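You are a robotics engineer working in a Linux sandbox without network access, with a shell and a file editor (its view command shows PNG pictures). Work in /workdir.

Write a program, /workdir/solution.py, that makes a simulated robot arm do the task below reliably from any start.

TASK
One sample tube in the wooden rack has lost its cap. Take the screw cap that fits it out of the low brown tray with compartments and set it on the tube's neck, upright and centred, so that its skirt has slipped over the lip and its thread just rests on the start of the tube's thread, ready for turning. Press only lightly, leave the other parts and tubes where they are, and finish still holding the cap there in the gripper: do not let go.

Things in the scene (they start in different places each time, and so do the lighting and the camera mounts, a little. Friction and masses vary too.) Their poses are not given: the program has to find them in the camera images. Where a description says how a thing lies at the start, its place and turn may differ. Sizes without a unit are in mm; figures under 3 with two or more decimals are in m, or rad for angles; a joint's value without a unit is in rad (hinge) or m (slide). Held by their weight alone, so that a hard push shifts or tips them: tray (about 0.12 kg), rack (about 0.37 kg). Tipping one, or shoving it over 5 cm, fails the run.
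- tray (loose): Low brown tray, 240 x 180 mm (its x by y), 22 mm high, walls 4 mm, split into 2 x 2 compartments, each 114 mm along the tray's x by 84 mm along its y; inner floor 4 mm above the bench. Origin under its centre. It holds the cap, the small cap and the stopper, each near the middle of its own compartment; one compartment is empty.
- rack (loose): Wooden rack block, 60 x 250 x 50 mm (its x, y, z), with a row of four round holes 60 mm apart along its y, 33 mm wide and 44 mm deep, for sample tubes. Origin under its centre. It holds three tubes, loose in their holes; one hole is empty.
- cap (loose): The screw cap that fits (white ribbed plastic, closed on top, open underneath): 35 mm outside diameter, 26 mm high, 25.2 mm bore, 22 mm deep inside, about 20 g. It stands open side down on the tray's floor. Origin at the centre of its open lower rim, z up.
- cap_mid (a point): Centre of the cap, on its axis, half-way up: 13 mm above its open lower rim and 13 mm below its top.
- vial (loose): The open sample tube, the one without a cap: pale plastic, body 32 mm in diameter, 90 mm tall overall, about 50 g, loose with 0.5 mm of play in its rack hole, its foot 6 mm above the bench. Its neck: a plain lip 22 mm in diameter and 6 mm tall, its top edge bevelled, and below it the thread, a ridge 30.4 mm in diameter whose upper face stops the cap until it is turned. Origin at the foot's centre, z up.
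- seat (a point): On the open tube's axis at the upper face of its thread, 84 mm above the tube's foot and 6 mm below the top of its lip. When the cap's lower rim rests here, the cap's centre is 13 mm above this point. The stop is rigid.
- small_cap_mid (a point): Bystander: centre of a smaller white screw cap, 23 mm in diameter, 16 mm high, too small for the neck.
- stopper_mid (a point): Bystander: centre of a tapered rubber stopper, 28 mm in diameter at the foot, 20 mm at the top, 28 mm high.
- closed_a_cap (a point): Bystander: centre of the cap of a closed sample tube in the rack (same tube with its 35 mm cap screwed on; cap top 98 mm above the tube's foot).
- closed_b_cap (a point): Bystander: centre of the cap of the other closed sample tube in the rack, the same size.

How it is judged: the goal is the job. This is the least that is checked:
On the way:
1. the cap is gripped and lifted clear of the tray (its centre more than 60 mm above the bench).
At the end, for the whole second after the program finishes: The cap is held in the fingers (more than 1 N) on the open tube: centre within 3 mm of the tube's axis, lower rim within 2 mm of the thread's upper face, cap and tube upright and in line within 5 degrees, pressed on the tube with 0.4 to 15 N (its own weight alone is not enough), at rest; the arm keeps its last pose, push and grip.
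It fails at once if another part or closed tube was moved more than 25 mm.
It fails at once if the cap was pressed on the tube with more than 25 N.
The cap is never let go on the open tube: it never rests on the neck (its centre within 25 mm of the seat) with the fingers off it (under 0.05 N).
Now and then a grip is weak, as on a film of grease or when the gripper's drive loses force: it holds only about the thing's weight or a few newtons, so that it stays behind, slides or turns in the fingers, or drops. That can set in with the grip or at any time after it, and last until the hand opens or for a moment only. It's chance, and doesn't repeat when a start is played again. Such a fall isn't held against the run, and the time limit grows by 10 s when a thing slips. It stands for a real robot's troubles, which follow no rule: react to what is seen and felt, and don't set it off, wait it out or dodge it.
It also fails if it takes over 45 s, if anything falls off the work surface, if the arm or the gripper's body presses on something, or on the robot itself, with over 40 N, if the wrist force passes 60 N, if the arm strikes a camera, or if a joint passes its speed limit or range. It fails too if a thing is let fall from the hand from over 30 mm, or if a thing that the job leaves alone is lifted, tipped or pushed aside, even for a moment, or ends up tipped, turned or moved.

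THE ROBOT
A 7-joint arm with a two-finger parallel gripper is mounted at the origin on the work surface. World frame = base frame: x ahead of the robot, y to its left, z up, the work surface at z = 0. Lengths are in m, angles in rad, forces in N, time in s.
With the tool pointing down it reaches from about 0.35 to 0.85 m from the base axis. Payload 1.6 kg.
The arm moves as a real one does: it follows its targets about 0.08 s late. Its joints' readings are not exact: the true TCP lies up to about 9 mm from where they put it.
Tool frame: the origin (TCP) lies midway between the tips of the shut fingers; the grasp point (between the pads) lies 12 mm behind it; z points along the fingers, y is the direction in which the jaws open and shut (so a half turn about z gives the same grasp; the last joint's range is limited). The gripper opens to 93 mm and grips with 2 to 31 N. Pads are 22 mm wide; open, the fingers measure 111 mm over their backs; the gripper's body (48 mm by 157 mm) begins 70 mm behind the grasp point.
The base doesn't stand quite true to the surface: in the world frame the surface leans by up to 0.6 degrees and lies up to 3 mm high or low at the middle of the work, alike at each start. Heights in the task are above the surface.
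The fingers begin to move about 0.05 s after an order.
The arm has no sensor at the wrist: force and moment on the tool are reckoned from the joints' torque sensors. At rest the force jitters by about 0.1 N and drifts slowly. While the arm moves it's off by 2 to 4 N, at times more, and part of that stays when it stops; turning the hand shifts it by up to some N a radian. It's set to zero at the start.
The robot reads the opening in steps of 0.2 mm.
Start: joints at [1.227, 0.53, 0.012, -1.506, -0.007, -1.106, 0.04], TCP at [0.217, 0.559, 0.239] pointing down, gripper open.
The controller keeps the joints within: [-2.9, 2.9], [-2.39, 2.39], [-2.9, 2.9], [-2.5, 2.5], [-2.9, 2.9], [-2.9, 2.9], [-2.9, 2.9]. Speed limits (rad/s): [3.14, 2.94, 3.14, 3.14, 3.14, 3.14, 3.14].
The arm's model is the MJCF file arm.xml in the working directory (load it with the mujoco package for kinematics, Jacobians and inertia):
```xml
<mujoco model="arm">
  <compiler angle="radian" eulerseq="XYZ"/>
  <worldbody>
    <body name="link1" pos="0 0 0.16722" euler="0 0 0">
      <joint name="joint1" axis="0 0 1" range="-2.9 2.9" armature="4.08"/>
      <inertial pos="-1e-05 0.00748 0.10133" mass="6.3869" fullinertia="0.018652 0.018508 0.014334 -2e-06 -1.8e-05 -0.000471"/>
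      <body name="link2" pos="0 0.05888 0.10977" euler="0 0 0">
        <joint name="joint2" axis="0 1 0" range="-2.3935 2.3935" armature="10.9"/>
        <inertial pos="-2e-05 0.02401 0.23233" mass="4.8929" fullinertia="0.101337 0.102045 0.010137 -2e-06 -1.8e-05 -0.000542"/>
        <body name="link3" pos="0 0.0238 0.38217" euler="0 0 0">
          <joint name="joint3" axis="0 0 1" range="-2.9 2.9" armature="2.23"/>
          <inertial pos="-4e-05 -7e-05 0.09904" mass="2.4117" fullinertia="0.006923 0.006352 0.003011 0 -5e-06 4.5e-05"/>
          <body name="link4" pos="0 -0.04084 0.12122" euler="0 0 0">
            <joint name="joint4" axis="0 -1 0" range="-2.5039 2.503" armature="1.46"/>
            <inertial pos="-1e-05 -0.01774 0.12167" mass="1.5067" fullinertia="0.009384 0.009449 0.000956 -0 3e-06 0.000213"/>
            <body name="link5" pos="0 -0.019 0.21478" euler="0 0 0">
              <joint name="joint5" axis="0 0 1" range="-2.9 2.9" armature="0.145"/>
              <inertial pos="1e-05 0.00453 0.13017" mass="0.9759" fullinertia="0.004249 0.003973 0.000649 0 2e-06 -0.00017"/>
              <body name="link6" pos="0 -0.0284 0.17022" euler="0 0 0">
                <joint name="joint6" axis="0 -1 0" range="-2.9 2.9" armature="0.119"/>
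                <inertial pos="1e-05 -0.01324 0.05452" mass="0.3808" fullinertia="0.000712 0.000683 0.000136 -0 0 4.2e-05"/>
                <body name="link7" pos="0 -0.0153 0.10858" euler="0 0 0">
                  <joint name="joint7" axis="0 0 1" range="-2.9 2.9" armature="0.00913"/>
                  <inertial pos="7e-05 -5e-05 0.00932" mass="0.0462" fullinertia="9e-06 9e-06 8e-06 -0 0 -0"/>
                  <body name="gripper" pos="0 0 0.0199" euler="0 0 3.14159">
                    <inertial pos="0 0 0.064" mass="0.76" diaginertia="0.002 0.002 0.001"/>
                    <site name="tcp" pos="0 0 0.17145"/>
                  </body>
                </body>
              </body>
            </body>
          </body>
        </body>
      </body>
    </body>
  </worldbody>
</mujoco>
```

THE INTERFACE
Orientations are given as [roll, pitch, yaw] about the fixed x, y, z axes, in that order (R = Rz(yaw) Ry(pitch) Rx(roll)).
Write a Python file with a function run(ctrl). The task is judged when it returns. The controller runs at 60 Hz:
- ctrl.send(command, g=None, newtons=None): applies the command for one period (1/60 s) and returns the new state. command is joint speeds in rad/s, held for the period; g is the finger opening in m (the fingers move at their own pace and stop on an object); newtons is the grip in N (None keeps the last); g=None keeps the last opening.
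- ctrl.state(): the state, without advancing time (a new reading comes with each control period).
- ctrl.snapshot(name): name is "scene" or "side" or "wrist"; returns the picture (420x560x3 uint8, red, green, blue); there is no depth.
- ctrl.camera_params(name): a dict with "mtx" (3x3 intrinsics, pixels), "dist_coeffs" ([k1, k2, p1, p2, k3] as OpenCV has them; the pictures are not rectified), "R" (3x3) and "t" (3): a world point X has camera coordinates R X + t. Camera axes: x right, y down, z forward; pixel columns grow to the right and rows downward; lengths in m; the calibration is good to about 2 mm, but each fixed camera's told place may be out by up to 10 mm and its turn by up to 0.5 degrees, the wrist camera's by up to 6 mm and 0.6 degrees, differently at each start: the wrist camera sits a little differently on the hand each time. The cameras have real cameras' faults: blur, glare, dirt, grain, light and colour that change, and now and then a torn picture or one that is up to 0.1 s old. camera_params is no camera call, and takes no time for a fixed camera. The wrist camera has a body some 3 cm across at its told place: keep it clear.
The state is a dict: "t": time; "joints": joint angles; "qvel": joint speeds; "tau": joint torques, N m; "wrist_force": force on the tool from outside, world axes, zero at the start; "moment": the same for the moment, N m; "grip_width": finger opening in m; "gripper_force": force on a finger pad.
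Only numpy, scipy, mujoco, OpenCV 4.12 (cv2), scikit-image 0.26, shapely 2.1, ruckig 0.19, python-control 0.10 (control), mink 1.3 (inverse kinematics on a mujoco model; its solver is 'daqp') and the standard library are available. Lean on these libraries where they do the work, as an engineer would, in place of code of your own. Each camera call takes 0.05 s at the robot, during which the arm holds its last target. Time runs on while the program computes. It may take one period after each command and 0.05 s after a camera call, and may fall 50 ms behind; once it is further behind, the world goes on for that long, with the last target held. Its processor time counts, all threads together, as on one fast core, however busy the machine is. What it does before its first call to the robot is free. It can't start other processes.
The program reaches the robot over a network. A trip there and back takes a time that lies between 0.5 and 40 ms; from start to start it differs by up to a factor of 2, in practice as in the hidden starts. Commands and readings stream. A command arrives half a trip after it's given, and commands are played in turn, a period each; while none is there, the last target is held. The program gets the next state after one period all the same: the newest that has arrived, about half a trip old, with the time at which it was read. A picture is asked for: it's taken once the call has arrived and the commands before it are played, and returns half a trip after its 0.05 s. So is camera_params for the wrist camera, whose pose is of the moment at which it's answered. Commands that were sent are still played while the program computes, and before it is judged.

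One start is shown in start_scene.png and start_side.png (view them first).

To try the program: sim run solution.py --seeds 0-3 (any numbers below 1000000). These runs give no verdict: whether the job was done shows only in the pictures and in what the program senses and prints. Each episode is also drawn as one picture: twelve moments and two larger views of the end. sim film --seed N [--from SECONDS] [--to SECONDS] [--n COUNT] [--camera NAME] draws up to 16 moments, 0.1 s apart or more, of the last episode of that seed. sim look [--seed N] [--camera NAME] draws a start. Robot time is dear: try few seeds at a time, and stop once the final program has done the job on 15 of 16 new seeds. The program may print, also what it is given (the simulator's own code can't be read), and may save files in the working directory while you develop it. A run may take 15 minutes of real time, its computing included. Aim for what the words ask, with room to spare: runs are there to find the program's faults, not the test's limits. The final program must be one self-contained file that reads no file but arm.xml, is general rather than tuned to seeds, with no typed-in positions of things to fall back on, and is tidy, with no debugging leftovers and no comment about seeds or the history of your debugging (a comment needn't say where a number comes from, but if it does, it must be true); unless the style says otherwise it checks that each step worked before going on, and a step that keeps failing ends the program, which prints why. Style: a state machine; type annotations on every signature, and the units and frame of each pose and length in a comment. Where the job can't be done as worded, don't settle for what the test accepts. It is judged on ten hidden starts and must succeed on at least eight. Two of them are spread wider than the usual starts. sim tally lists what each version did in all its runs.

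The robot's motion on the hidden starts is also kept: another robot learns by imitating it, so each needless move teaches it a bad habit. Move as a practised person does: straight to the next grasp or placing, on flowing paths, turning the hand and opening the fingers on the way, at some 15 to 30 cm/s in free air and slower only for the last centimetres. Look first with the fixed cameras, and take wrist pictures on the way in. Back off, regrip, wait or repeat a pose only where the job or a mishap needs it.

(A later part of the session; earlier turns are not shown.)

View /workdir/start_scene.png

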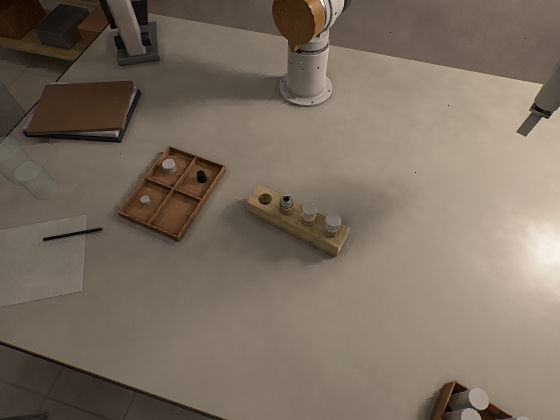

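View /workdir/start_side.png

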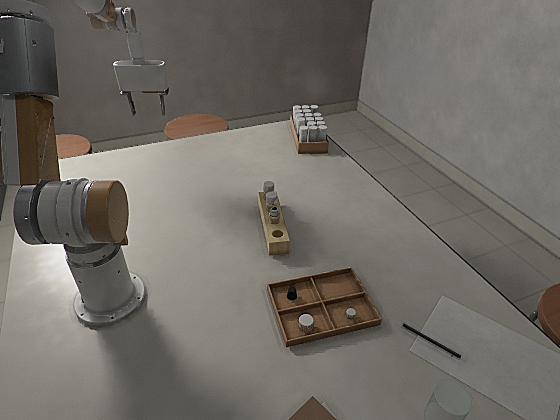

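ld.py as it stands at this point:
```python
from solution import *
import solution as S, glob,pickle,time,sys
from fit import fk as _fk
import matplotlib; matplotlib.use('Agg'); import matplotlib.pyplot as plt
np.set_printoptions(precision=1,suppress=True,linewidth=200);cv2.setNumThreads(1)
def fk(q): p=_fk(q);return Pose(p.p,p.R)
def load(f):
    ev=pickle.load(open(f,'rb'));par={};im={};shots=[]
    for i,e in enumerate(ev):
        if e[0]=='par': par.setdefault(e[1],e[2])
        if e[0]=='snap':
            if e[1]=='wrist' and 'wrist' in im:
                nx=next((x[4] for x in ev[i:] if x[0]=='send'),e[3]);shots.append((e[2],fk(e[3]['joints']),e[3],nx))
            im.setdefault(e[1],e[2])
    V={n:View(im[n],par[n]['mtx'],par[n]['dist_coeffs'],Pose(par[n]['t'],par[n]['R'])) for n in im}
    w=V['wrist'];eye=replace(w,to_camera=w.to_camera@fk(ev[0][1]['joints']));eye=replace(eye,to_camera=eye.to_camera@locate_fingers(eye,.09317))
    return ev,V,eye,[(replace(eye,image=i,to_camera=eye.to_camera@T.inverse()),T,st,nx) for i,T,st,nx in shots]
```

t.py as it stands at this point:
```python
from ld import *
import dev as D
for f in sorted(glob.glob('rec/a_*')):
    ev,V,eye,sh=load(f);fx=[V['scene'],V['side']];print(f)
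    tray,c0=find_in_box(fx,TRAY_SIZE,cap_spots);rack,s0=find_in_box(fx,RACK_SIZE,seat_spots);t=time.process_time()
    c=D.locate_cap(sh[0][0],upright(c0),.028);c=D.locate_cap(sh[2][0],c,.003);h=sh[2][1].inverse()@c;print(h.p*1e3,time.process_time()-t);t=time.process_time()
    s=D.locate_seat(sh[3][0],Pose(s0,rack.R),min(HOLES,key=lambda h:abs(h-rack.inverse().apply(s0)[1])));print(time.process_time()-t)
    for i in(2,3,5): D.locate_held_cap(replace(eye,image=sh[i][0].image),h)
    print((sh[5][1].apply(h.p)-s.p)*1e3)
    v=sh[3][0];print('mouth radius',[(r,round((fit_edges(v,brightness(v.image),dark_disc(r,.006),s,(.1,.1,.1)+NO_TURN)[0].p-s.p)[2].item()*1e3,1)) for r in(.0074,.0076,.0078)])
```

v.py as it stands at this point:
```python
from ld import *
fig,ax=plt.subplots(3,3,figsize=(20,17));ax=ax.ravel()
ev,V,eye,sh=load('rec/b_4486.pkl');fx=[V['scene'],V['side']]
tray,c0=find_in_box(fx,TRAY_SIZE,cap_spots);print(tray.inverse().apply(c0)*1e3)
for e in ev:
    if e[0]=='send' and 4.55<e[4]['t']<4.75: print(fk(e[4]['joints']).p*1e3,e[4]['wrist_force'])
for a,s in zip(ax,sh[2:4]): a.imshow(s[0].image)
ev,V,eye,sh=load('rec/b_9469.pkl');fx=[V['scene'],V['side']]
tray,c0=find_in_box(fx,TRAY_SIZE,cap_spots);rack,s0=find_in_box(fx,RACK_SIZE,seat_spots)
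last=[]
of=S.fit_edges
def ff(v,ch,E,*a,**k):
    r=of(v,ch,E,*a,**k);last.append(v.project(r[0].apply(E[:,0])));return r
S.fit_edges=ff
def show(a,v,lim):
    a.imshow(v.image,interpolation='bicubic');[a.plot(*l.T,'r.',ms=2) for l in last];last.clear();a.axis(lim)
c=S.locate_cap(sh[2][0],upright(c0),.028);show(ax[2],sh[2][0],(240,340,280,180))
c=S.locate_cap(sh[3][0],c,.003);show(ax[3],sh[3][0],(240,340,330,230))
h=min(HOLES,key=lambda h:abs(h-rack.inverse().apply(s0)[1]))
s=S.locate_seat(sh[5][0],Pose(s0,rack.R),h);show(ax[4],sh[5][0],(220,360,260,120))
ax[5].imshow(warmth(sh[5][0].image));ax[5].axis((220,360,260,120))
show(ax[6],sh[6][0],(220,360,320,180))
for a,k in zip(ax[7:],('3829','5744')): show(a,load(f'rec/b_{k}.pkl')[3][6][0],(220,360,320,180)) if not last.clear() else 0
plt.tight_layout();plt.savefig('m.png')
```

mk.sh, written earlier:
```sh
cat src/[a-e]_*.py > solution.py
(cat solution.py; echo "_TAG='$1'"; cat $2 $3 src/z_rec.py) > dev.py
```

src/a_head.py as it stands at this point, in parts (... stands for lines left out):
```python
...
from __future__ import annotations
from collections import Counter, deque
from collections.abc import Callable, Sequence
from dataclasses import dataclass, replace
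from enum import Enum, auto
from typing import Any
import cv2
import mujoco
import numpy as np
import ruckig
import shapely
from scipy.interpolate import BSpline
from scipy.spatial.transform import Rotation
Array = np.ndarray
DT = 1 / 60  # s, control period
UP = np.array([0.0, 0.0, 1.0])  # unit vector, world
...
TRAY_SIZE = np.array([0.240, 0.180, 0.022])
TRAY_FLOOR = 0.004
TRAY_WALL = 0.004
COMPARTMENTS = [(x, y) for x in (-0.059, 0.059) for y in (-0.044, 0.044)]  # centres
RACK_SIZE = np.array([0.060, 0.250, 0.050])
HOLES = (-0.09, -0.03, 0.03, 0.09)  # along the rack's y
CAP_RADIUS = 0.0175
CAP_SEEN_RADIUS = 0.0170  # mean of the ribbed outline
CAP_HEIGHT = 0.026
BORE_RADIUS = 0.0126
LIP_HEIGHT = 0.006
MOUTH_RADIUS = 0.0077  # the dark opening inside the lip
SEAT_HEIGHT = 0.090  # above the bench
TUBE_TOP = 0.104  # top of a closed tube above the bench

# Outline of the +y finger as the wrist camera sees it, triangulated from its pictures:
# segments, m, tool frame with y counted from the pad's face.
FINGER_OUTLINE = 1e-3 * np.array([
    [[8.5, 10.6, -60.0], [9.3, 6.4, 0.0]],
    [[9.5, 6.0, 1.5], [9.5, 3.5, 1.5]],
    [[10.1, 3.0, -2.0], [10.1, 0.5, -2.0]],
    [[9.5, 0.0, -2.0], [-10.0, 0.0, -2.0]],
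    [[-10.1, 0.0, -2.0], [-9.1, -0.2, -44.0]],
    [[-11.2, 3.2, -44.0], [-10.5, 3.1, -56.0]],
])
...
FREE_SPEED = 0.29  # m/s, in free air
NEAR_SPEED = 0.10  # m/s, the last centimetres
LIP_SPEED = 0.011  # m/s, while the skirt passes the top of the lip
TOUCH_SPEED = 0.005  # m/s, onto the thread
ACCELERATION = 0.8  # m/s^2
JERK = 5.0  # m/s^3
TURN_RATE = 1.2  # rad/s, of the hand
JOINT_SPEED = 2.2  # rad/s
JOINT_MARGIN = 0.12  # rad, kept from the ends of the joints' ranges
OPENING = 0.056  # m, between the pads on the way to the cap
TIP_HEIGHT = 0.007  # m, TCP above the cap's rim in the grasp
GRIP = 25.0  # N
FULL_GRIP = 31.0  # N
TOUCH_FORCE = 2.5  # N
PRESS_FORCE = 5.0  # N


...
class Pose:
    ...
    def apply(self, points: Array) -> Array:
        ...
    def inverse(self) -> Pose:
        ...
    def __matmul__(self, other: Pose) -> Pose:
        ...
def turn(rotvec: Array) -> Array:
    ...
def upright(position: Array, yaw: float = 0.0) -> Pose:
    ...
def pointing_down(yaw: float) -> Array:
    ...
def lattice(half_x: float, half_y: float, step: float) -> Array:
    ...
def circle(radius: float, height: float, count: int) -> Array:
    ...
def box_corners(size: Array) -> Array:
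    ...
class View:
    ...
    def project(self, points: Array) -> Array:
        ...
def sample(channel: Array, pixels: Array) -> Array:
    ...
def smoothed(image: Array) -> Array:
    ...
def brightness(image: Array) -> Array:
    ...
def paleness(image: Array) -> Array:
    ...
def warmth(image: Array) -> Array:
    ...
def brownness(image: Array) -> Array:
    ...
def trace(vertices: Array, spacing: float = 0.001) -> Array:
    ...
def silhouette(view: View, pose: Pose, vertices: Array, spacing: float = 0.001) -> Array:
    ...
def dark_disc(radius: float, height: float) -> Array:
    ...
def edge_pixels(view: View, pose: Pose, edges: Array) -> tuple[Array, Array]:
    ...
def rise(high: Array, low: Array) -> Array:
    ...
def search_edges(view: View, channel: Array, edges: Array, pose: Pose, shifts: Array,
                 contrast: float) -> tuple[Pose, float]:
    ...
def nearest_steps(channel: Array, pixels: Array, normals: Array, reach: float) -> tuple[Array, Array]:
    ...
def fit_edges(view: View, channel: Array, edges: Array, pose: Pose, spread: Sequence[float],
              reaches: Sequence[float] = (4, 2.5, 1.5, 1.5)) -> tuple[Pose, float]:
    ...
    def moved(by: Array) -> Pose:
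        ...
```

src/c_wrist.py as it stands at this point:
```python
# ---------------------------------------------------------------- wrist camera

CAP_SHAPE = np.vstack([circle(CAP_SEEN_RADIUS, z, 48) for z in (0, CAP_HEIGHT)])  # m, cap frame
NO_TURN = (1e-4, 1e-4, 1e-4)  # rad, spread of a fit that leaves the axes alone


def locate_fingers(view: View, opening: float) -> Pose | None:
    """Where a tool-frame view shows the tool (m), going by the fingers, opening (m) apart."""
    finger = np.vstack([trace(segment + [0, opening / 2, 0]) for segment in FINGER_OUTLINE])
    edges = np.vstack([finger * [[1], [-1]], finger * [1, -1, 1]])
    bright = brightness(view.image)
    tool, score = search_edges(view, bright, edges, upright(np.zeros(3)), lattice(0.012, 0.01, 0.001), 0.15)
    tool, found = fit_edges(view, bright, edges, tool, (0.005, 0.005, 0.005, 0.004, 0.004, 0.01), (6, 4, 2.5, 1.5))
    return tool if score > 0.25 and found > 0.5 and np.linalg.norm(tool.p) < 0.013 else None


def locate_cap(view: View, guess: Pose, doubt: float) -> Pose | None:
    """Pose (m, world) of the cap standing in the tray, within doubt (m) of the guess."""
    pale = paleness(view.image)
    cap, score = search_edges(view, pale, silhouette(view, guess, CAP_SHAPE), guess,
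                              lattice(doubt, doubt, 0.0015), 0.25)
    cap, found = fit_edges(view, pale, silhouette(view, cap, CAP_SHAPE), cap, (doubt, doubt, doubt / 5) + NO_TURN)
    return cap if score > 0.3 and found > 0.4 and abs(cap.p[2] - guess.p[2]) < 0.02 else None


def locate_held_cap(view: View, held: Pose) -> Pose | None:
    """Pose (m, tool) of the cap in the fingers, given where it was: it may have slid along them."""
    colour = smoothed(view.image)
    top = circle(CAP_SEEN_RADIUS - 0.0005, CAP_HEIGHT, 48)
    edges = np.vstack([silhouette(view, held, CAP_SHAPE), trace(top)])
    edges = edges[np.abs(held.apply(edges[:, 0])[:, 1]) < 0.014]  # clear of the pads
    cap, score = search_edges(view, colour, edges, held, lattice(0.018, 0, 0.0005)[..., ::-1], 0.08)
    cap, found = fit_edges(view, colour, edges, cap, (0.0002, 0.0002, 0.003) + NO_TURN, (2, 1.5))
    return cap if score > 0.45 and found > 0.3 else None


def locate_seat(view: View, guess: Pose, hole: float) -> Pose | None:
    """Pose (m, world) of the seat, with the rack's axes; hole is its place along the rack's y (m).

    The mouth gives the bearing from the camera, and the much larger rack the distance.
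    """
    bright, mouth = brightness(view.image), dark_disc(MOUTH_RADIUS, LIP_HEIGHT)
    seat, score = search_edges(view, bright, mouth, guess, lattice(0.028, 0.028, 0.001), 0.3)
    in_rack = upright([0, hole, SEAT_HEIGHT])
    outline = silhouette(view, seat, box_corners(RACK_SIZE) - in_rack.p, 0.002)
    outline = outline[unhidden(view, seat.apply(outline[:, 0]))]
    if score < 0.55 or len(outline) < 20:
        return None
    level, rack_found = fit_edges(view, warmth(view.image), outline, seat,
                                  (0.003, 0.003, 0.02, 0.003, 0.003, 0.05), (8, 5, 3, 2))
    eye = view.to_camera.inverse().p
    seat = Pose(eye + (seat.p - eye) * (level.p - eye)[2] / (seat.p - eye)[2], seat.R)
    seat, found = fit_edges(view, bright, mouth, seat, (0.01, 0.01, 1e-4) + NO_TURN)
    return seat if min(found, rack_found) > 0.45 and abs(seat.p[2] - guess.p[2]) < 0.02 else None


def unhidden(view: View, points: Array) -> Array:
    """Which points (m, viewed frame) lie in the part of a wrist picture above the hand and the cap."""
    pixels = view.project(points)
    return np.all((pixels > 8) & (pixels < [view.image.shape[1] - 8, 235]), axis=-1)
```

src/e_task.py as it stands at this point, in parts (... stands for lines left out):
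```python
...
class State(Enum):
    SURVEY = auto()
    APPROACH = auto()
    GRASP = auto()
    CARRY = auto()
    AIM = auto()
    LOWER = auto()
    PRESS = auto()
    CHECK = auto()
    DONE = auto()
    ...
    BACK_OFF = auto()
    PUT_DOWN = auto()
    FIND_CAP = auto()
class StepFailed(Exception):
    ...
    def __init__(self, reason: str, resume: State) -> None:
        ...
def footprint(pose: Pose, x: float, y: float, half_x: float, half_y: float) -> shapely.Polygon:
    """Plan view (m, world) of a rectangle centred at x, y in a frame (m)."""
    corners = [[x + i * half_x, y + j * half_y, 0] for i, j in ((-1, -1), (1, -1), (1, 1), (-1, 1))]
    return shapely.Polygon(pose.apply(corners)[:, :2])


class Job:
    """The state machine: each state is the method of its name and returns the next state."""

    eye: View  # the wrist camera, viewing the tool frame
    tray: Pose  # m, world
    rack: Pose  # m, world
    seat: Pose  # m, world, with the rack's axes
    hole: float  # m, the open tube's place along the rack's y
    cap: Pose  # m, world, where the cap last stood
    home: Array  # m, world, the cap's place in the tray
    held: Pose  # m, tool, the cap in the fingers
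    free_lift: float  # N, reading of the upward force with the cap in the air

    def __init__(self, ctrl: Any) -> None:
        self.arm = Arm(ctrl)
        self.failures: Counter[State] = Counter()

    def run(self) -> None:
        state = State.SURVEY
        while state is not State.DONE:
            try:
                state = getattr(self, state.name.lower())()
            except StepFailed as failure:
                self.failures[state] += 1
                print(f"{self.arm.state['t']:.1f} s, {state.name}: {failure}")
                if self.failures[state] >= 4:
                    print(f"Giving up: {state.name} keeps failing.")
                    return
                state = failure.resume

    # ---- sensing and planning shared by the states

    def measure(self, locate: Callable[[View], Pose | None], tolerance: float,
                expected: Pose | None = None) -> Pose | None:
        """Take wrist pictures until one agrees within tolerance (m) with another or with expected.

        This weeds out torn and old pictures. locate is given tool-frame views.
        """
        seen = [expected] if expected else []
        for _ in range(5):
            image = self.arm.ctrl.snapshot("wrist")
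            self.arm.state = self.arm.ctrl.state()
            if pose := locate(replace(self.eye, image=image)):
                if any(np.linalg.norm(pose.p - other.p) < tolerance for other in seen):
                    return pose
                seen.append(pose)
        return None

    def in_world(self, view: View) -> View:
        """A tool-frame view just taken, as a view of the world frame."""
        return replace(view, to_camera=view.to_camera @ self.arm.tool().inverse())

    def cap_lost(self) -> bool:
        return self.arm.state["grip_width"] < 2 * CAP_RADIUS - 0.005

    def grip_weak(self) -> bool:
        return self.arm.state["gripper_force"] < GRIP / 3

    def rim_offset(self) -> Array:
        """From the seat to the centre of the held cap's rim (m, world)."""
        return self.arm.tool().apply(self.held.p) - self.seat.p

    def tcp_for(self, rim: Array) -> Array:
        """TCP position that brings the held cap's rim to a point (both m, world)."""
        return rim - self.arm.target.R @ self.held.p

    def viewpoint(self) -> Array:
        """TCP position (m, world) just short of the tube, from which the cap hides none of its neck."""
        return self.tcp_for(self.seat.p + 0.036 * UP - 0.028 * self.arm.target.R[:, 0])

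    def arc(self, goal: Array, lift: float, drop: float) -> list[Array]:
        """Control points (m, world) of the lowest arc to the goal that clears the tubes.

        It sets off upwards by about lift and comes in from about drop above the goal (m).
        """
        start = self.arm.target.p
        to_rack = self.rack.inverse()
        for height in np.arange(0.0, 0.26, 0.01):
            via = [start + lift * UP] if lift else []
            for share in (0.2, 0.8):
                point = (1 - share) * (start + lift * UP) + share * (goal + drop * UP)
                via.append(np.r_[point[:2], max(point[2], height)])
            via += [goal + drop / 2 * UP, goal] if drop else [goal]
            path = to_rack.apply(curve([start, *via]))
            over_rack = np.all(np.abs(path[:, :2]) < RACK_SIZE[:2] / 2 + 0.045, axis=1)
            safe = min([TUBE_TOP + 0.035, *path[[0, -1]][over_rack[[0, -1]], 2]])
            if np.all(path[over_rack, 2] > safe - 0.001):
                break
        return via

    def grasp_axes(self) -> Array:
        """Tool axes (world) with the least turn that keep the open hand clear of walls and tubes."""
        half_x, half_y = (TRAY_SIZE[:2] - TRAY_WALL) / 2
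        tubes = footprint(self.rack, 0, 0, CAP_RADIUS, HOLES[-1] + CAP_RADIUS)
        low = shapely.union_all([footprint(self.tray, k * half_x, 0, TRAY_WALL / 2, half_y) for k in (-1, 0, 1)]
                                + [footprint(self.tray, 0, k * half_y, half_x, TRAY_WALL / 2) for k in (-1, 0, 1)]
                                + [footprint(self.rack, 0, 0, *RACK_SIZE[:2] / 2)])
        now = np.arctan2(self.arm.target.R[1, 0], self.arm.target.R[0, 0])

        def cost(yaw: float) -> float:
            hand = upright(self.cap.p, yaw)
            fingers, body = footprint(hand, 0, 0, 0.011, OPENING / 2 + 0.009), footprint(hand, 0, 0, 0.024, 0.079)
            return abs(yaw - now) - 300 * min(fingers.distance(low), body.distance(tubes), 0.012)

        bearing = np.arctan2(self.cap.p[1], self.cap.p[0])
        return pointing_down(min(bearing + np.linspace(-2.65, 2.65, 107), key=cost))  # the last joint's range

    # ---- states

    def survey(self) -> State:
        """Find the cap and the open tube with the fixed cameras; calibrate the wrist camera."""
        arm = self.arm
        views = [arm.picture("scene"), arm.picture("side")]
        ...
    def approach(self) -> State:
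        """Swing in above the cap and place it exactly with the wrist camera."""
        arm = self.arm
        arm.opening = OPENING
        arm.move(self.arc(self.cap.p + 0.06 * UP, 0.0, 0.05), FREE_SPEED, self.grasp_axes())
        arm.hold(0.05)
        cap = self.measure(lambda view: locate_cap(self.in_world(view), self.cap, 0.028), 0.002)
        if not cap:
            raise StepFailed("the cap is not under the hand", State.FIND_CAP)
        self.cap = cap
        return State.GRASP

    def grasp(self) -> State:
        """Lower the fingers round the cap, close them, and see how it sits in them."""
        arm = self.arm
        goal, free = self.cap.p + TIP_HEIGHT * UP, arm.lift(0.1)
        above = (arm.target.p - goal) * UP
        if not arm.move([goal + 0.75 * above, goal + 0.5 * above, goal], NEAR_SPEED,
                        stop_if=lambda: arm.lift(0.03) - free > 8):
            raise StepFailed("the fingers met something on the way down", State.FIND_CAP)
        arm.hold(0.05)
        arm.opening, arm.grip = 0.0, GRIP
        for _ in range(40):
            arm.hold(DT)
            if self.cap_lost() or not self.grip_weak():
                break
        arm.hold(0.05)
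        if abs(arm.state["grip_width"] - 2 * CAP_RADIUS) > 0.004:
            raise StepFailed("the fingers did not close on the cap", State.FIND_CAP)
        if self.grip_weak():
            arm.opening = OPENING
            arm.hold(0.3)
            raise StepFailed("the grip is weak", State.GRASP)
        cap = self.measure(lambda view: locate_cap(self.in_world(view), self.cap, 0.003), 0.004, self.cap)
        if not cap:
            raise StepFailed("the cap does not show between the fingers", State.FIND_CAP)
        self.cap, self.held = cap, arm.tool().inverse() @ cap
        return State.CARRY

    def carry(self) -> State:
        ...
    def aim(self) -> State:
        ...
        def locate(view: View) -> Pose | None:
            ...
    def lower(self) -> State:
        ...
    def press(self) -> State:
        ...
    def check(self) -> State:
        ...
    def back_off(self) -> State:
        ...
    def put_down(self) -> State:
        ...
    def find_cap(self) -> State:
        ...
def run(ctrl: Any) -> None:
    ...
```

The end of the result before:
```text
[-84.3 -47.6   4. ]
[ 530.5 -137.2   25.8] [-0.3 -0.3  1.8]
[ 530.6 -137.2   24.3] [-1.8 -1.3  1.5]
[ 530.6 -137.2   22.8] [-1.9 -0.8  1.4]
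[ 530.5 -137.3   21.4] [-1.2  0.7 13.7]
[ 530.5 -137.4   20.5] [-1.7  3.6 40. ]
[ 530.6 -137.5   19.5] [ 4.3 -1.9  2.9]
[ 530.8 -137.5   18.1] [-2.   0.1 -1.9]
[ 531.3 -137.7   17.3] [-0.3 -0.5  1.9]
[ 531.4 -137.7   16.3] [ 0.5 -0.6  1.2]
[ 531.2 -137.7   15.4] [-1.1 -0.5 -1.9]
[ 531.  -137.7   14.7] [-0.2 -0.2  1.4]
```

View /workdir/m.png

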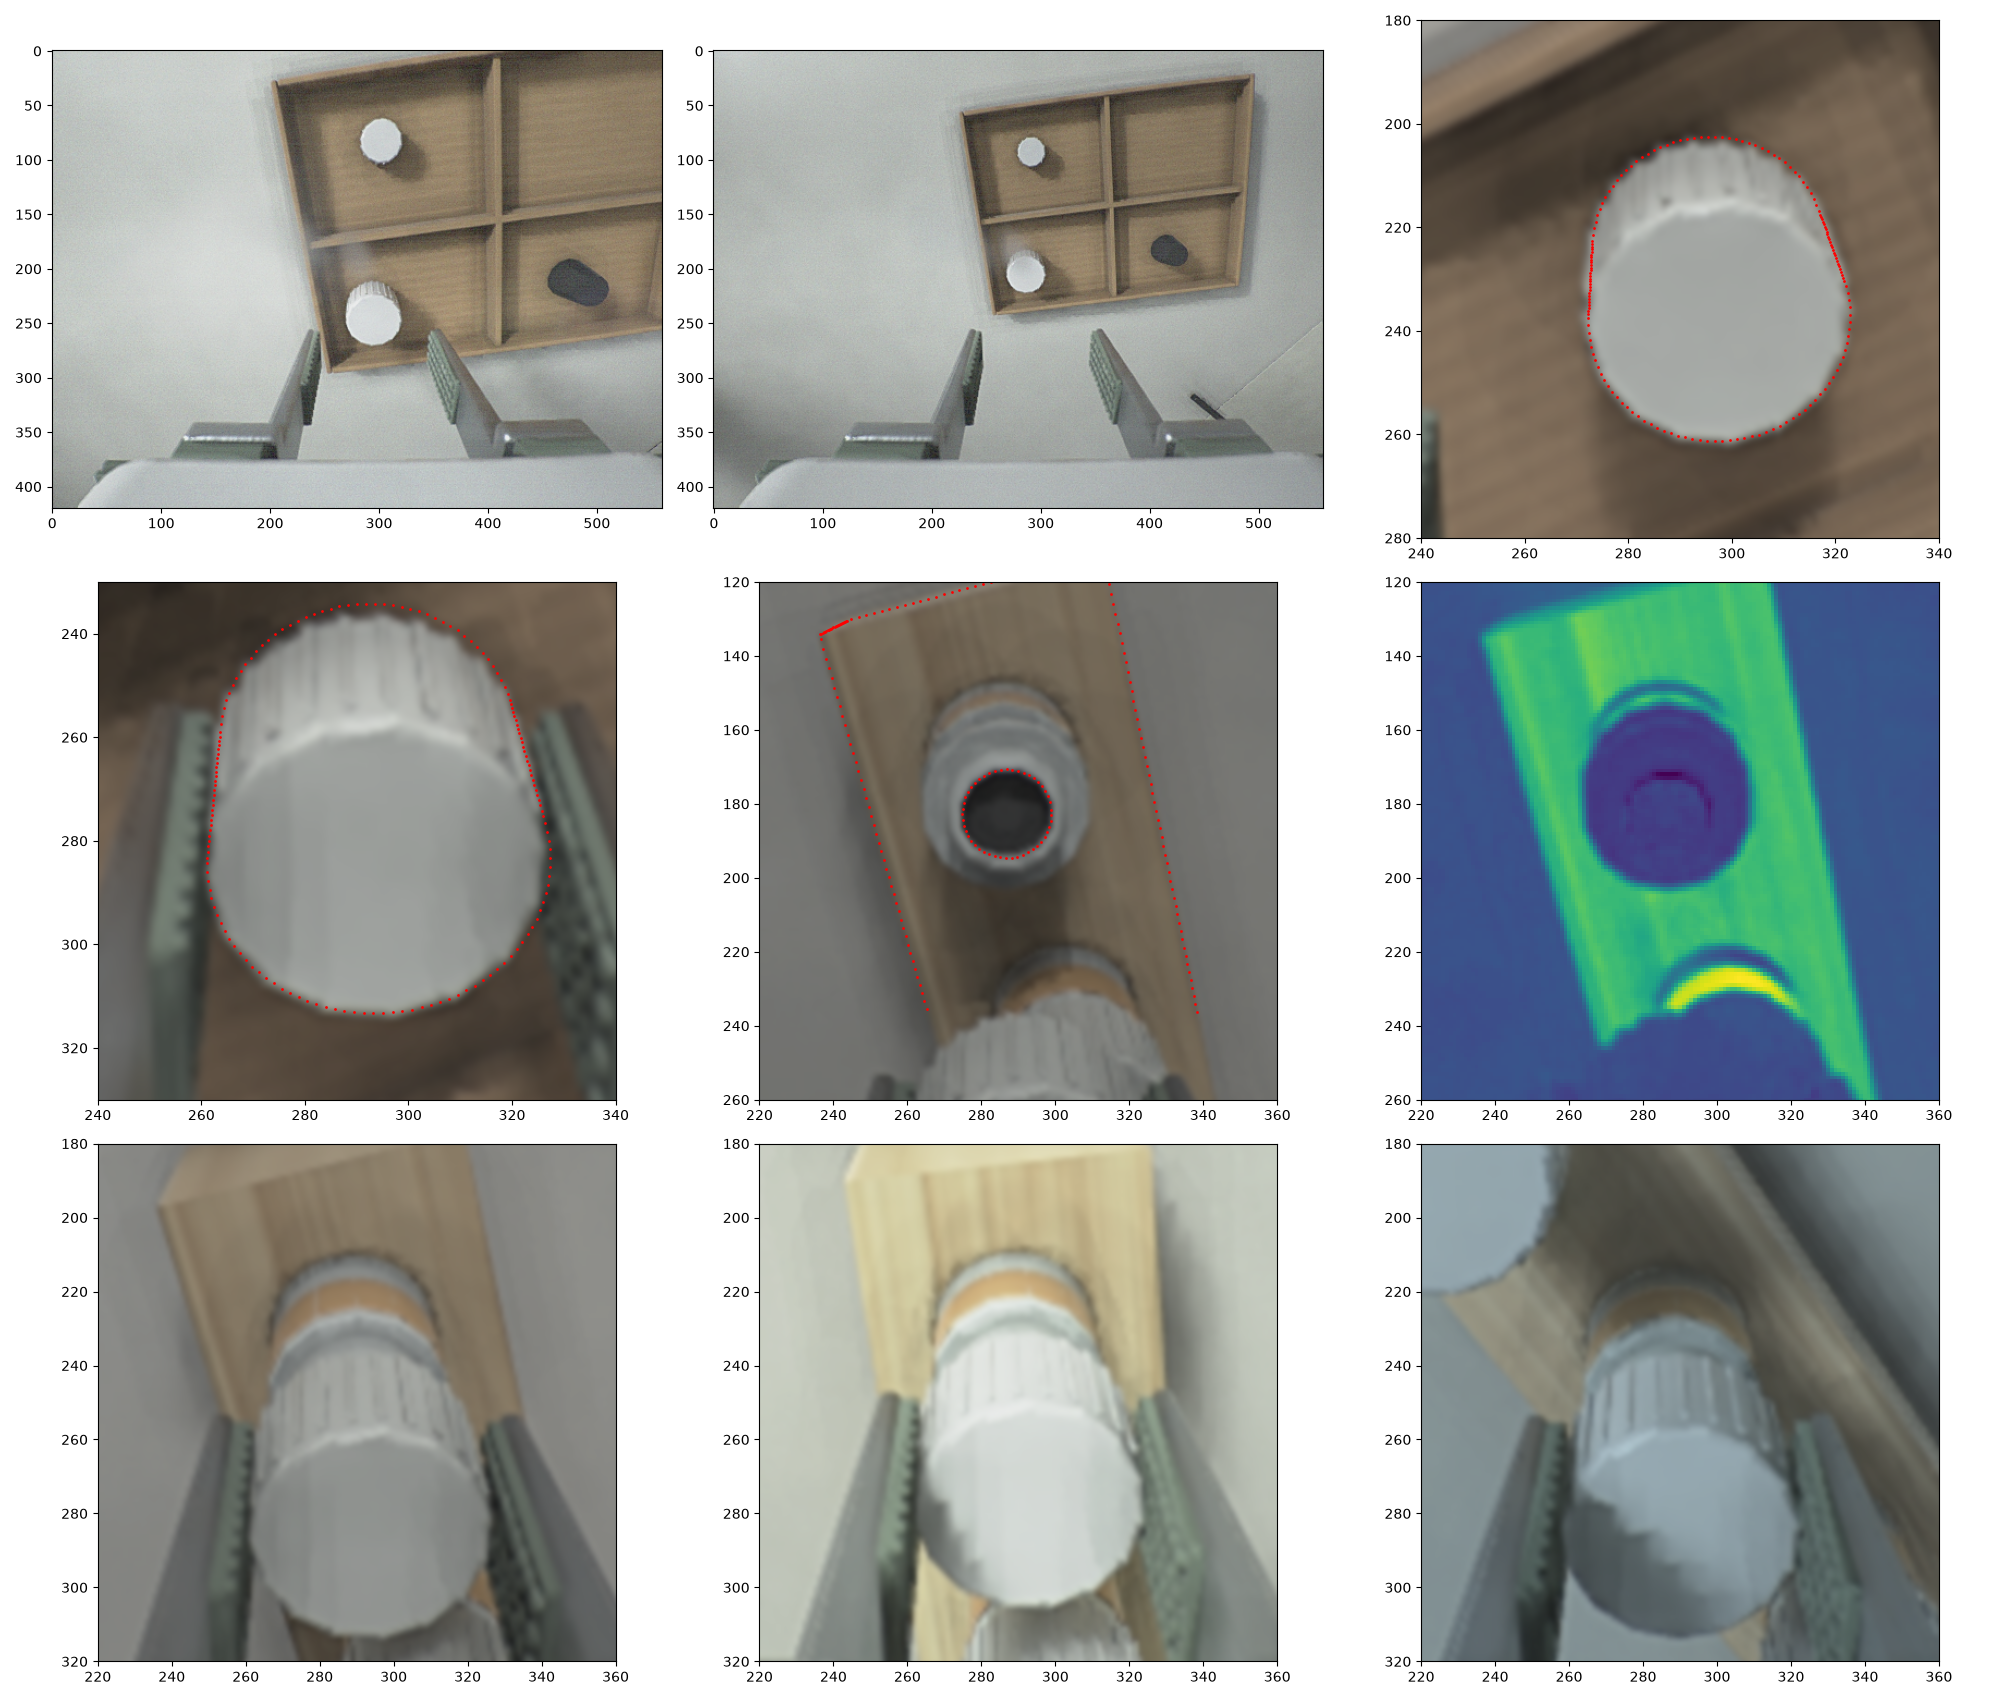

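```bash
cd /workdir; cat > t.py <<'E'
from ld import *
import itertools
R=[]
for f in sorted(glob.glob('rec/[ab]_*')):
    if '4486' in f: continue
    ev,V,eye,sh=load(f);fx=[V['scene'],V['side']]
    tray,c0=find_in_box(fx,TRAY_SIZE,cap_spots);rack,s0=find_in_box(fx,RACK_SIZE,seat_spots)
    far,hand,aim,end=[sh[i] for i in((0,2,4,5) if 'a_' in f else (2,3,5,6))]
    c=locate_cap(far[0],upright(c0),.028);h=min(HOLES,key=lambda h:abs(h-rack.inverse().apply(s0)[1]));v=aim[0]
    s=locate_seat(v,Pose(s0,rack.R),h);D=end[1].p[2]-hand[1].p[2]
    m=fit_edges(v,brightness(v.image),dark_disc(.0077,.006),s,(.1,.1,.1)+NO_TURN)[0].p[2]
    E=silhouette(v,s,box_corners(RACK_SIZE)-[0,h,.09],.002);E=E[unhidden(v,s.apply(E[:,0]))]
    r1=fit_edges(v,warmth(v.image),E,s,(.01,.01,.02,.003,.003,.05),(8,5,3,2))[0]
    r2=fit_edges(v,smoothed(v.image),E,r1,(.01,.01,.02,.003,.003,.05),(2,1.5,1.5))[0]
    r3=fit_edges(v,warmth(v.image),E,s,(.01,.01,.02,.015,.015,.05),(8,5,3,2))[0]
    print(f,h,'floor by: cap %.1f'%(c.p[2]*1e3),' seat-D:',(np.array([s.p[2],m,r1.p[2],r2.p[2],r3.p[2]])-D)*1e3,'rack-mouth',(r2.p-s.p)@aim[1].R*1e3,'tilt',r3.R[:2,2]*57)
    R.append((far,hand,c,(s.p[2]+m+r2.p[2])/3-D))
def res(v,E,p):
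    px,n=edge_pixels(v,p,E);o,w=nearest_steps(paleness(v.image),px,n,2);return np.average(np.abs(o),weights=w)
out=[]
for r,zb,zt in itertools.product((.0168,.017,.0172,.0174),(0,),(.023,.024,.025,.026)):
    Sx=np.vstack([circle(r,zb,48),circle(r,zt,48)]);A=[]
    for far,hand,c,z in R:
        row=[]
        for v in(far[0],hand[0]):
            E=silhouette(v,c,Sx);p=fit_edges(v,paleness(v.image),E,c,(.05,)*3+NO_TURN,(4,3,3,3))[0];row+=[(p.p[2]-z)*1e3,res(v,E,p)*10]
        A.append(row)
    A=np.array(A);print(r,zt,A.mean(0),A.std(0)[::2],A[:,0],A[:,2])
E
python t.py
```

```text
rec/a_5397.pkl -0.03 floor by: cap 6.9  seat-D: [4.9 4.2 5.  4.  4.6] rack-mouth [-0.  -0.1  0.9] tilt [ 0.1 -0.5]
rec/a_6652.pkl 0.09 floor by: cap 4.4  seat-D: [4.9 6.7 4.9 1.  5. ] rack-mouth [ 0.5 -0.   3.9] tilt [-0.1 -0.7]
rec/a_9831.pkl -0.03 floor by: cap 4.8  seat-D: [6.3 7.7 6.4 2.6 6.1] rack-mouth [-0.1  0.4  3.7] tilt [-0.1 -0.4]
rec/b_3778.pkl 0.03 floor by: cap 6.2  seat-D: [5.2 3.8 5.2 5.  5.1] rack-mouth [0.5 0.2 0.2] tilt [-0.2 -0.2]
rec/b_3829.pkl 0.09 floor by: cap 6.8  seat-D: [5.7 4.1 5.8 4.5 5.9] rack-mouth [ 0.5 -0.   1.3] tilt [-0.2 -0.8]
rec/b_5313.pkl -0.03 floor by: cap 7.5  seat-D: [6.1 6.3 6.1 5.7 5.8] rack-mouth [0.1 0.3 0.4] tilt [-0.  -0.6]
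rec/b_5744.pkl 0.03 floor by: cap 7.1  seat-D: [7.  6.9 7.  5.2 7. ] rack-mouth [-0.1  0.1  1.8] tilt [-0. -0.]
rec/b_9469.pkl 0.09 floor by: cap 7.3  seat-D: [4.1 5.4 4.1 5.9 4.2] rack-mouth [ 0.7  0.  -1.8] tilt [ 0.  -0.8]
0.0168 0.023 [8.4 3.1 5.4 4.5] [1.4 1.1] [10.   9.4  5.7  8.  10.2  7.7  7.8  8.5] [6.  6.3 3.9 5.9 6.6 4.7 3.6 5.9]
0.0168 0.024 [6.8 3.5 3.6 4.4] [1.2 1. ] [8.5 7.4 4.5 6.6 8.4 6.1 6.4 6.6] [4.1 4.5 2.5 4.4 4.3 2.9 1.6 4.3]
0.0168 0.025 [5.2 3.7 1.8 4.5] [1.2 1. ] [7.  5.6 2.9 5.  6.6 5.  4.6 5.1] [ 2.2  2.6  0.8  3.1  2.3  1.1 -0.1  2.5]
0.0168 0.026 [ 3.7  4.  -0.1  4.4] [1.1 1.3] [5.2 3.2 1.8 3.8 5.3 3.5 2.9 3.6] [ 0.5  0.6 -1.8  1.4  0.2 -1.  -2.3  1.2]
0.017 0.023 [6.5 3.1 4.1 4.4] [1.4 1. ] [8.2 7.4 3.8 6.1 8.2 5.6 6.  6.4] [4.6 5.1 2.8 4.6 5.2 3.5 2.2 4.6]
0.017 0.024 [4.8 3.3 2.3 4.4] [1.3 1. ] [6.7 5.6 2.3 4.5 6.  4.1 4.4 4.7] [2.9 3.4 1.  3.1 2.9 1.7 0.4 3. ]
0.017 0.025 [3.2 3.6 0.4 4.5] [1.2 1.1] [4.9 3.5 1.  2.9 4.9 2.8 2.7 3.2] [ 1.1  1.5 -1.1  1.4  0.8 -0.2 -1.6  1.2]
0.017 0.026 [ 1.7  3.8 -1.4  4.6] [1.1 1.2] [ 3.3  1.4 -0.3  1.7  3.3  1.5  1.1  1.6] [-0.7 -0.6 -2.9 -0.1 -1.  -2.2 -3.5 -0.4]
0.0172 0.023 [4.5 2.9 2.8 4.3] [1.4 1. ] [6.3 5.6 1.7 4.1 6.3 3.9 4.  4.5] [3.5 3.7 1.5 3.3 4.  2.2 1.  3.3]
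0.0172 0.024 [2.9 3.3 1.  4.3] [1.3 1. ] [4.7 3.8 0.4 2.6 4.7 2.1 2.3 2.8] [ 1.8  2.1 -0.2  1.8  1.6  0.3 -0.7  1.5]
0.0172 0.025 [ 1.3  3.5 -0.9  4.5] [1.1 1.1] [ 3.   1.7 -0.9  0.9  2.6  0.7  1.   1.2] [-0.1  0.1 -2.   0.1 -0.6 -1.6 -3.  -0.1]
0.0172 0.026 [-0.3  3.7 -2.8  4.7] [1.2 1.2] [ 1.3 -0.3 -2.4 -0.4  1.4 -0.6 -1.  -0.2] [-2.  -1.7 -4.3 -1.4 -2.3 -3.6 -4.8 -2. ]
0.0174 0.023 [2.6 2.9 1.5 4.3] [1.4 1.1] [ 4.2  3.8 -0.4  2.2  4.2  1.8  2.1  2.6] [ 2.4  2.3  0.1  1.8  2.8  0.9 -0.5  2. ]
0.0174 0.024 [ 1.   3.2 -0.3  4.4] [1.4 1.1] [ 2.9  1.8 -1.8  0.5  2.5  0.   0.7  1. ] [ 0.4  0.9 -1.8  0.4  0.5 -1.1 -2.   0.3]
0.0174 0.025 [-0.6  3.5 -2.3  4.6] [1.3 1.1] [ 1.3 -0.1 -3.  -1.   1.1 -1.3 -1.1 -0.8] [-1.5 -1.2 -3.5 -1.4 -1.7 -3.  -4.2 -1.5]
0.0174 0.026 [-2.2  3.6 -4.   4.6] [1.2 1.1] [-0.6 -2.2 -4.4 -2.7 -0.5 -2.6 -2.8 -2. ] [-3.3 -3.  -5.1 -2.8 -3.6 -4.7 -6.1 -3.3]
```

```bash
cd /workdir; python - <<'E'
def sub(f,*pairs):
    s=open(f).read()
    for a,b in pairs:
        assert a in s,a
        s=s.replace(a,b)
    open(f,'w').write(s)
sub('src/a_head.py',("CAP_SEEN_RADIUS = 0.0170  # mean of the ribbed outline\n",""),("CAP_HEIGHT = 0.026\n","CAP_HEIGHT = 0.026\nRIB_HEIGHT = 0.024  # the cap's ribs, which make its outline, end below its top\n"),
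("OPENING = 0.056  # m, between the pads on the way to the cap\n","FINGER_GAP = (0.0025, 0.009)  # m, least and most between each open pad and the cap\n"))
sub('src/c_wrist.py',("circle(CAP_SEEN_RADIUS, z, 48) for z in (0, CAP_HEIGHT)","circle(CAP_RADIUS, z, 48) for z in (0, RIB_HEIGHT)"),
("circle(CAP_SEEN_RADIUS - 0.0005, CAP_HEIGHT, 48)","circle(CAP_RADIUS - 0.001, CAP_HEIGHT, 48)"),("doubt / 5","doubt / 4"),
("(0.01, 0.01, 1e-4) + NO_TURN","(0.01, 0.01, 0.0017) + NO_TURN"),("and the much larger rack the distance","and the much larger rack most of the distance"),
('''lie in the part of a wrist picture above the hand and the cap."""
    pixels = view.project(points)
    return np.all((pixels > 8) & (pixels < [view.image.shape[1] - 8, 235]), axis=-1)''','''show in a wrist picture, clear of the hand and a held cap."""
    column, row = np.moveaxis(view.project(points), -1, 0)
    hand = np.interp(np.abs(column - 290), [50, 110], [230, 315])  # its topmost row
    return (row > 8) & (row < hand) & (column > 8) & (column < view.image.shape[1] - 8)'''))
s=open('src/e_task.py').read()
a=s.index("        def cost(yaw");b=s.index("    # ---- states")
s=s[:a]+'''        def room(yaw: float) -> float:
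            hand = upright(self.cap.p, yaw)
            fingers, body = footprint(hand, 0, 0, 0.011, CAP_RADIUS + 0.009), footprint(hand, 0, 0, 0.024, 0.079)
            return min(fingers.distance(low), body.distance(tubes))

        yaws = np.arctan2(self.cap.p[1], self.cap.p[0]) + np.linspace(-2.65, 2.65, 107)  # the last joint's range
        yaw = min(yaws, key=lambda yaw: abs(yaw - now) - 400 * min(room(yaw), 0.011))
        return pointing_down(yaw), 2 * (CAP_RADIUS + float(np.clip(room(yaw) / 2, *FINGER_GAP)))

'''+s[b:]
open('src/e_task.py','w').write(s)
sub('src/e_task.py',('''grasp_axes(self) -> Array:
        """Tool axes (world) with the least turn that keep the open hand clear of walls and tubes."""''','''plan_grasp(self) -> tuple[Array, float]:
        """Tool axes (world) and opening (m) that clear walls and tubes with the least turn."""'''),
('''        arm.opening = OPENING
        arm.move(self.arc(self.cap.p + 0.06 * UP, 0.0, 0.05), FREE_SPEED, self.grasp_axes())''','''        axes, self.opening = self.plan_grasp()
        arm.opening = self.opening
        arm.move(self.arc(self.cap.p + 0.06 * UP, 0.0, 0.05), FREE_SPEED, axes)'''),("= OPENING","= self.opening"))
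E
cat > src/x_drop.py <<'E'

def _hook(s, g, n):
    st = s.c.state()
    if not hasattr(s, 'delay'):
        s.delay = 0.3 + 1.9 * (abs(s.c.camera_params('scene')['t'][1]) * 1e6 % 1); s.t0 = None
    if s.t0 is None and st['gripper_force'] > 10: s.t0 = st['t'] + s.delay; print('   drop after %.2f' % s.delay)
    return (0.041, n) if s.t0 and 0 < st['t'] - s.t0 < 0.15 else (g, n)
E
sh mk.sh d src/y_trace.py src/x_drop.py; sim run dev.py --seeds 6,12,13,14,15,16,17,18 | grep -v drawn
cat > v.py <<'E'
from ld import *
a=[]
for f in sorted(glob.glob('rec/d_*')):
    ev,V,eye,sh=load(f);im=sh[-1][0].image.copy();cv2.putText(im,f,(5,410),0,.6,(255,0,0),2);a.append(im)
a+=[a[0]*0]*(9-len(a))
cv2.imwrite('m.png',np.vstack([np.hstack(a[i:i+3]) for i in(0,3,6)])[...,::-1])
E
python v.py
```

View /workdir/m.png

```text
seed 6: ran (10.46 s, 0.23 s of it while the program computed)
  peaks (forces smoothed over 0.04 s; joint_speed as a share of its limit): {'wrist_N': 1.29, 'joint_speed': 0.21}
  printed:
       cap [ 528.  -137.8    1.7] 0.84 0.61
       cap [ 529.1 -137.9    3.7] 0.85 0.73
       cap [ 529.2 -137.9    4. ] 0.86 0.71
       drop after 1.21
       cap [ 529.6 -137.8    4.8] 0.88 0.65
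    6.7 s, CARRY: the cap slipped out of the fingers
       end 7.8 s; Fz after [0.8 0.9 1.  0.8 0.8 1.  0.9 1. ]
    rec d_4486
seed 12: ran (10.27 s, 0.24 s of it while the program computed)
  peaks (forces smoothed over 0.04 s; joint_speed as a share of its limit): {'wrist_N': 1.32, 'joint_speed': 0.25}
  printed:
       cap [ 444.6 -182.7    3.7] 0.95 0.84
       cap [ 444.4 -182.9    3.4] 0.95 0.80
       drop after 1.00
       cap [ 445.6 -183.3    3.8] 0.85 0.64
    6.5 s, CARRY: the cap slipped out of the fingers
       end 7.6 s; Fz after [0.8 0.9 0.9 1.1 0.7 0.7 0.7 0.7]
    rec d_2397
seed 13: ran (9.59 s, 0.24 s of it while the program computed)
  peaks (forces smoothed over 0.04 s; joint_speed as a share of its limit): {'wrist_N': 1.31, 'joint_speed': 0.22}
  printed:
       cap [488.3 -54.1   5.4] 0.94 0.79
       cap [488.1 -54.    5.5] 0.95 0.77
       drop after 0.60
       cap [488.5 -54.8   5.3] 0.87 0.71
    5.8 s, CARRY: the cap slipped out of the fingers
       end 6.9 s; Fz after [-0.2 -0.  -0.2  0.1  0.2  0.1  0.2  0.1]
    rec d_2066
seed 14: ran (11.21 s, 0.23 s of it while the program computed)
  peaks (forces smoothed over 0.04 s; joint_speed as a share of its limit): {'wrist_N': 1.28, 'joint_speed': 0.2}
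  printed:
       cap [ 695.2 -182.5    6.9] 0.92 0.77
       cap [ 695.3 -183.     5.9] 0.93 0.73
       drop after 1.64
       cap [ 695.6 -183.7    5.8] 0.91 0.75
    7.5 s, CARRY: the cap slipped out of the fingers
       end 8.5 s; Fz after [0.2 0.3 0.3 0.  0.1 0.2 0.2 0.3]
    rec d_2925
seed 15: ran (10.96 s, 0.25 s of it while the program computed)
  peaks (forces smoothed over 0.04 s; joint_speed as a share of its limit): {'wrist_N': 1.32, 'joint_speed': 0.29}
  printed:
       cap [ 371.9 -229.7    2.4] 0.89 0.83
       cap [ 371.9 -229.8    2.5] 0.89 0.82
       drop after 1.59
       cap [ 372.8 -229.6    2.7] 0.79 0.74
    7.2 s, CARRY: the cap slipped out of the fingers
       end 8.2 s; Fz after [1.5 1.3 1.3 1.3 1.3 1.3 1.4 1.3]
    rec d_8123
seed 16: ran (11.02 s, 0.22 s of it while the program computed)
  peaks (forces smoothed over 0.04 s; joint_speed as a share of its limit): {'wrist_N': 1.07, 'joint_speed': 0.21}
  printed:
       cap [ 576.3 -206.5    4.9] 0.94 0.82
       cap [ 576.  -206.8    4.1] 0.94 0.77
       drop after 1.66
       cap [ 576.5 -207.4    4.5] 0.89 0.69
    7.2 s, CARRY: the cap slipped out of the fingers
       end 8.3 s; Fz after [-0.  -0.4 -0.4 -0.5 -0.3 -0.2 -0.2 -0.2]
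    rec d_2816
seed 17: ran (11.62 s, 0.22 s of it while the program computed)
  peaks (forces smoothed over 0.04 s; joint_speed as a share of its limit): {'wrist_N': 1.04, 'joint_speed': 0.21}
  printed:
       cap [ 648.7 -269.9    5.6] 0.95 0.84
       cap [ 648.6 -270.     5.4] 0.95 0.83
       drop after 1.90
       cap [ 648.6 -270.4    5.4] 0.77 0.56
       seat [536.3  77.2  93.2] 0.99 0.89 0.92
       seat [536.2  77.   93.5] 0.99 0.92 0.88
    7.8 s, AIM: the cap slipped out of the fingers
       end 8.9 s; Fz after [0.6 0.6 0.7 0.6 0.4 0.1 0.2 0.3]
    rec d_6267
seed 18: ran (10.33 s, 0.23 s of it while the program computed)
  peaks (forces smoothed over 0.04 s; joint_speed as a share of its limit): {'wrist_N': 1.32, 'joint_speed': 0.23}
  printed:
       cap [ 493.4 -183.1    4.7] 0.93 0.77
       cap [ 493.1 -183.1    4.5] 0.93 0.82
       drop after 1.09
       cap [ 493.7 -183.4    4.7] 0.80 0.77
    6.6 s, CARRY: the cap slipped out of the fingers
       end 7.6 s; Fz after [0.2 0.3 0.4 0.5 0.6 0.6 0.7 0.7]
    rec d_6629
8 run
```

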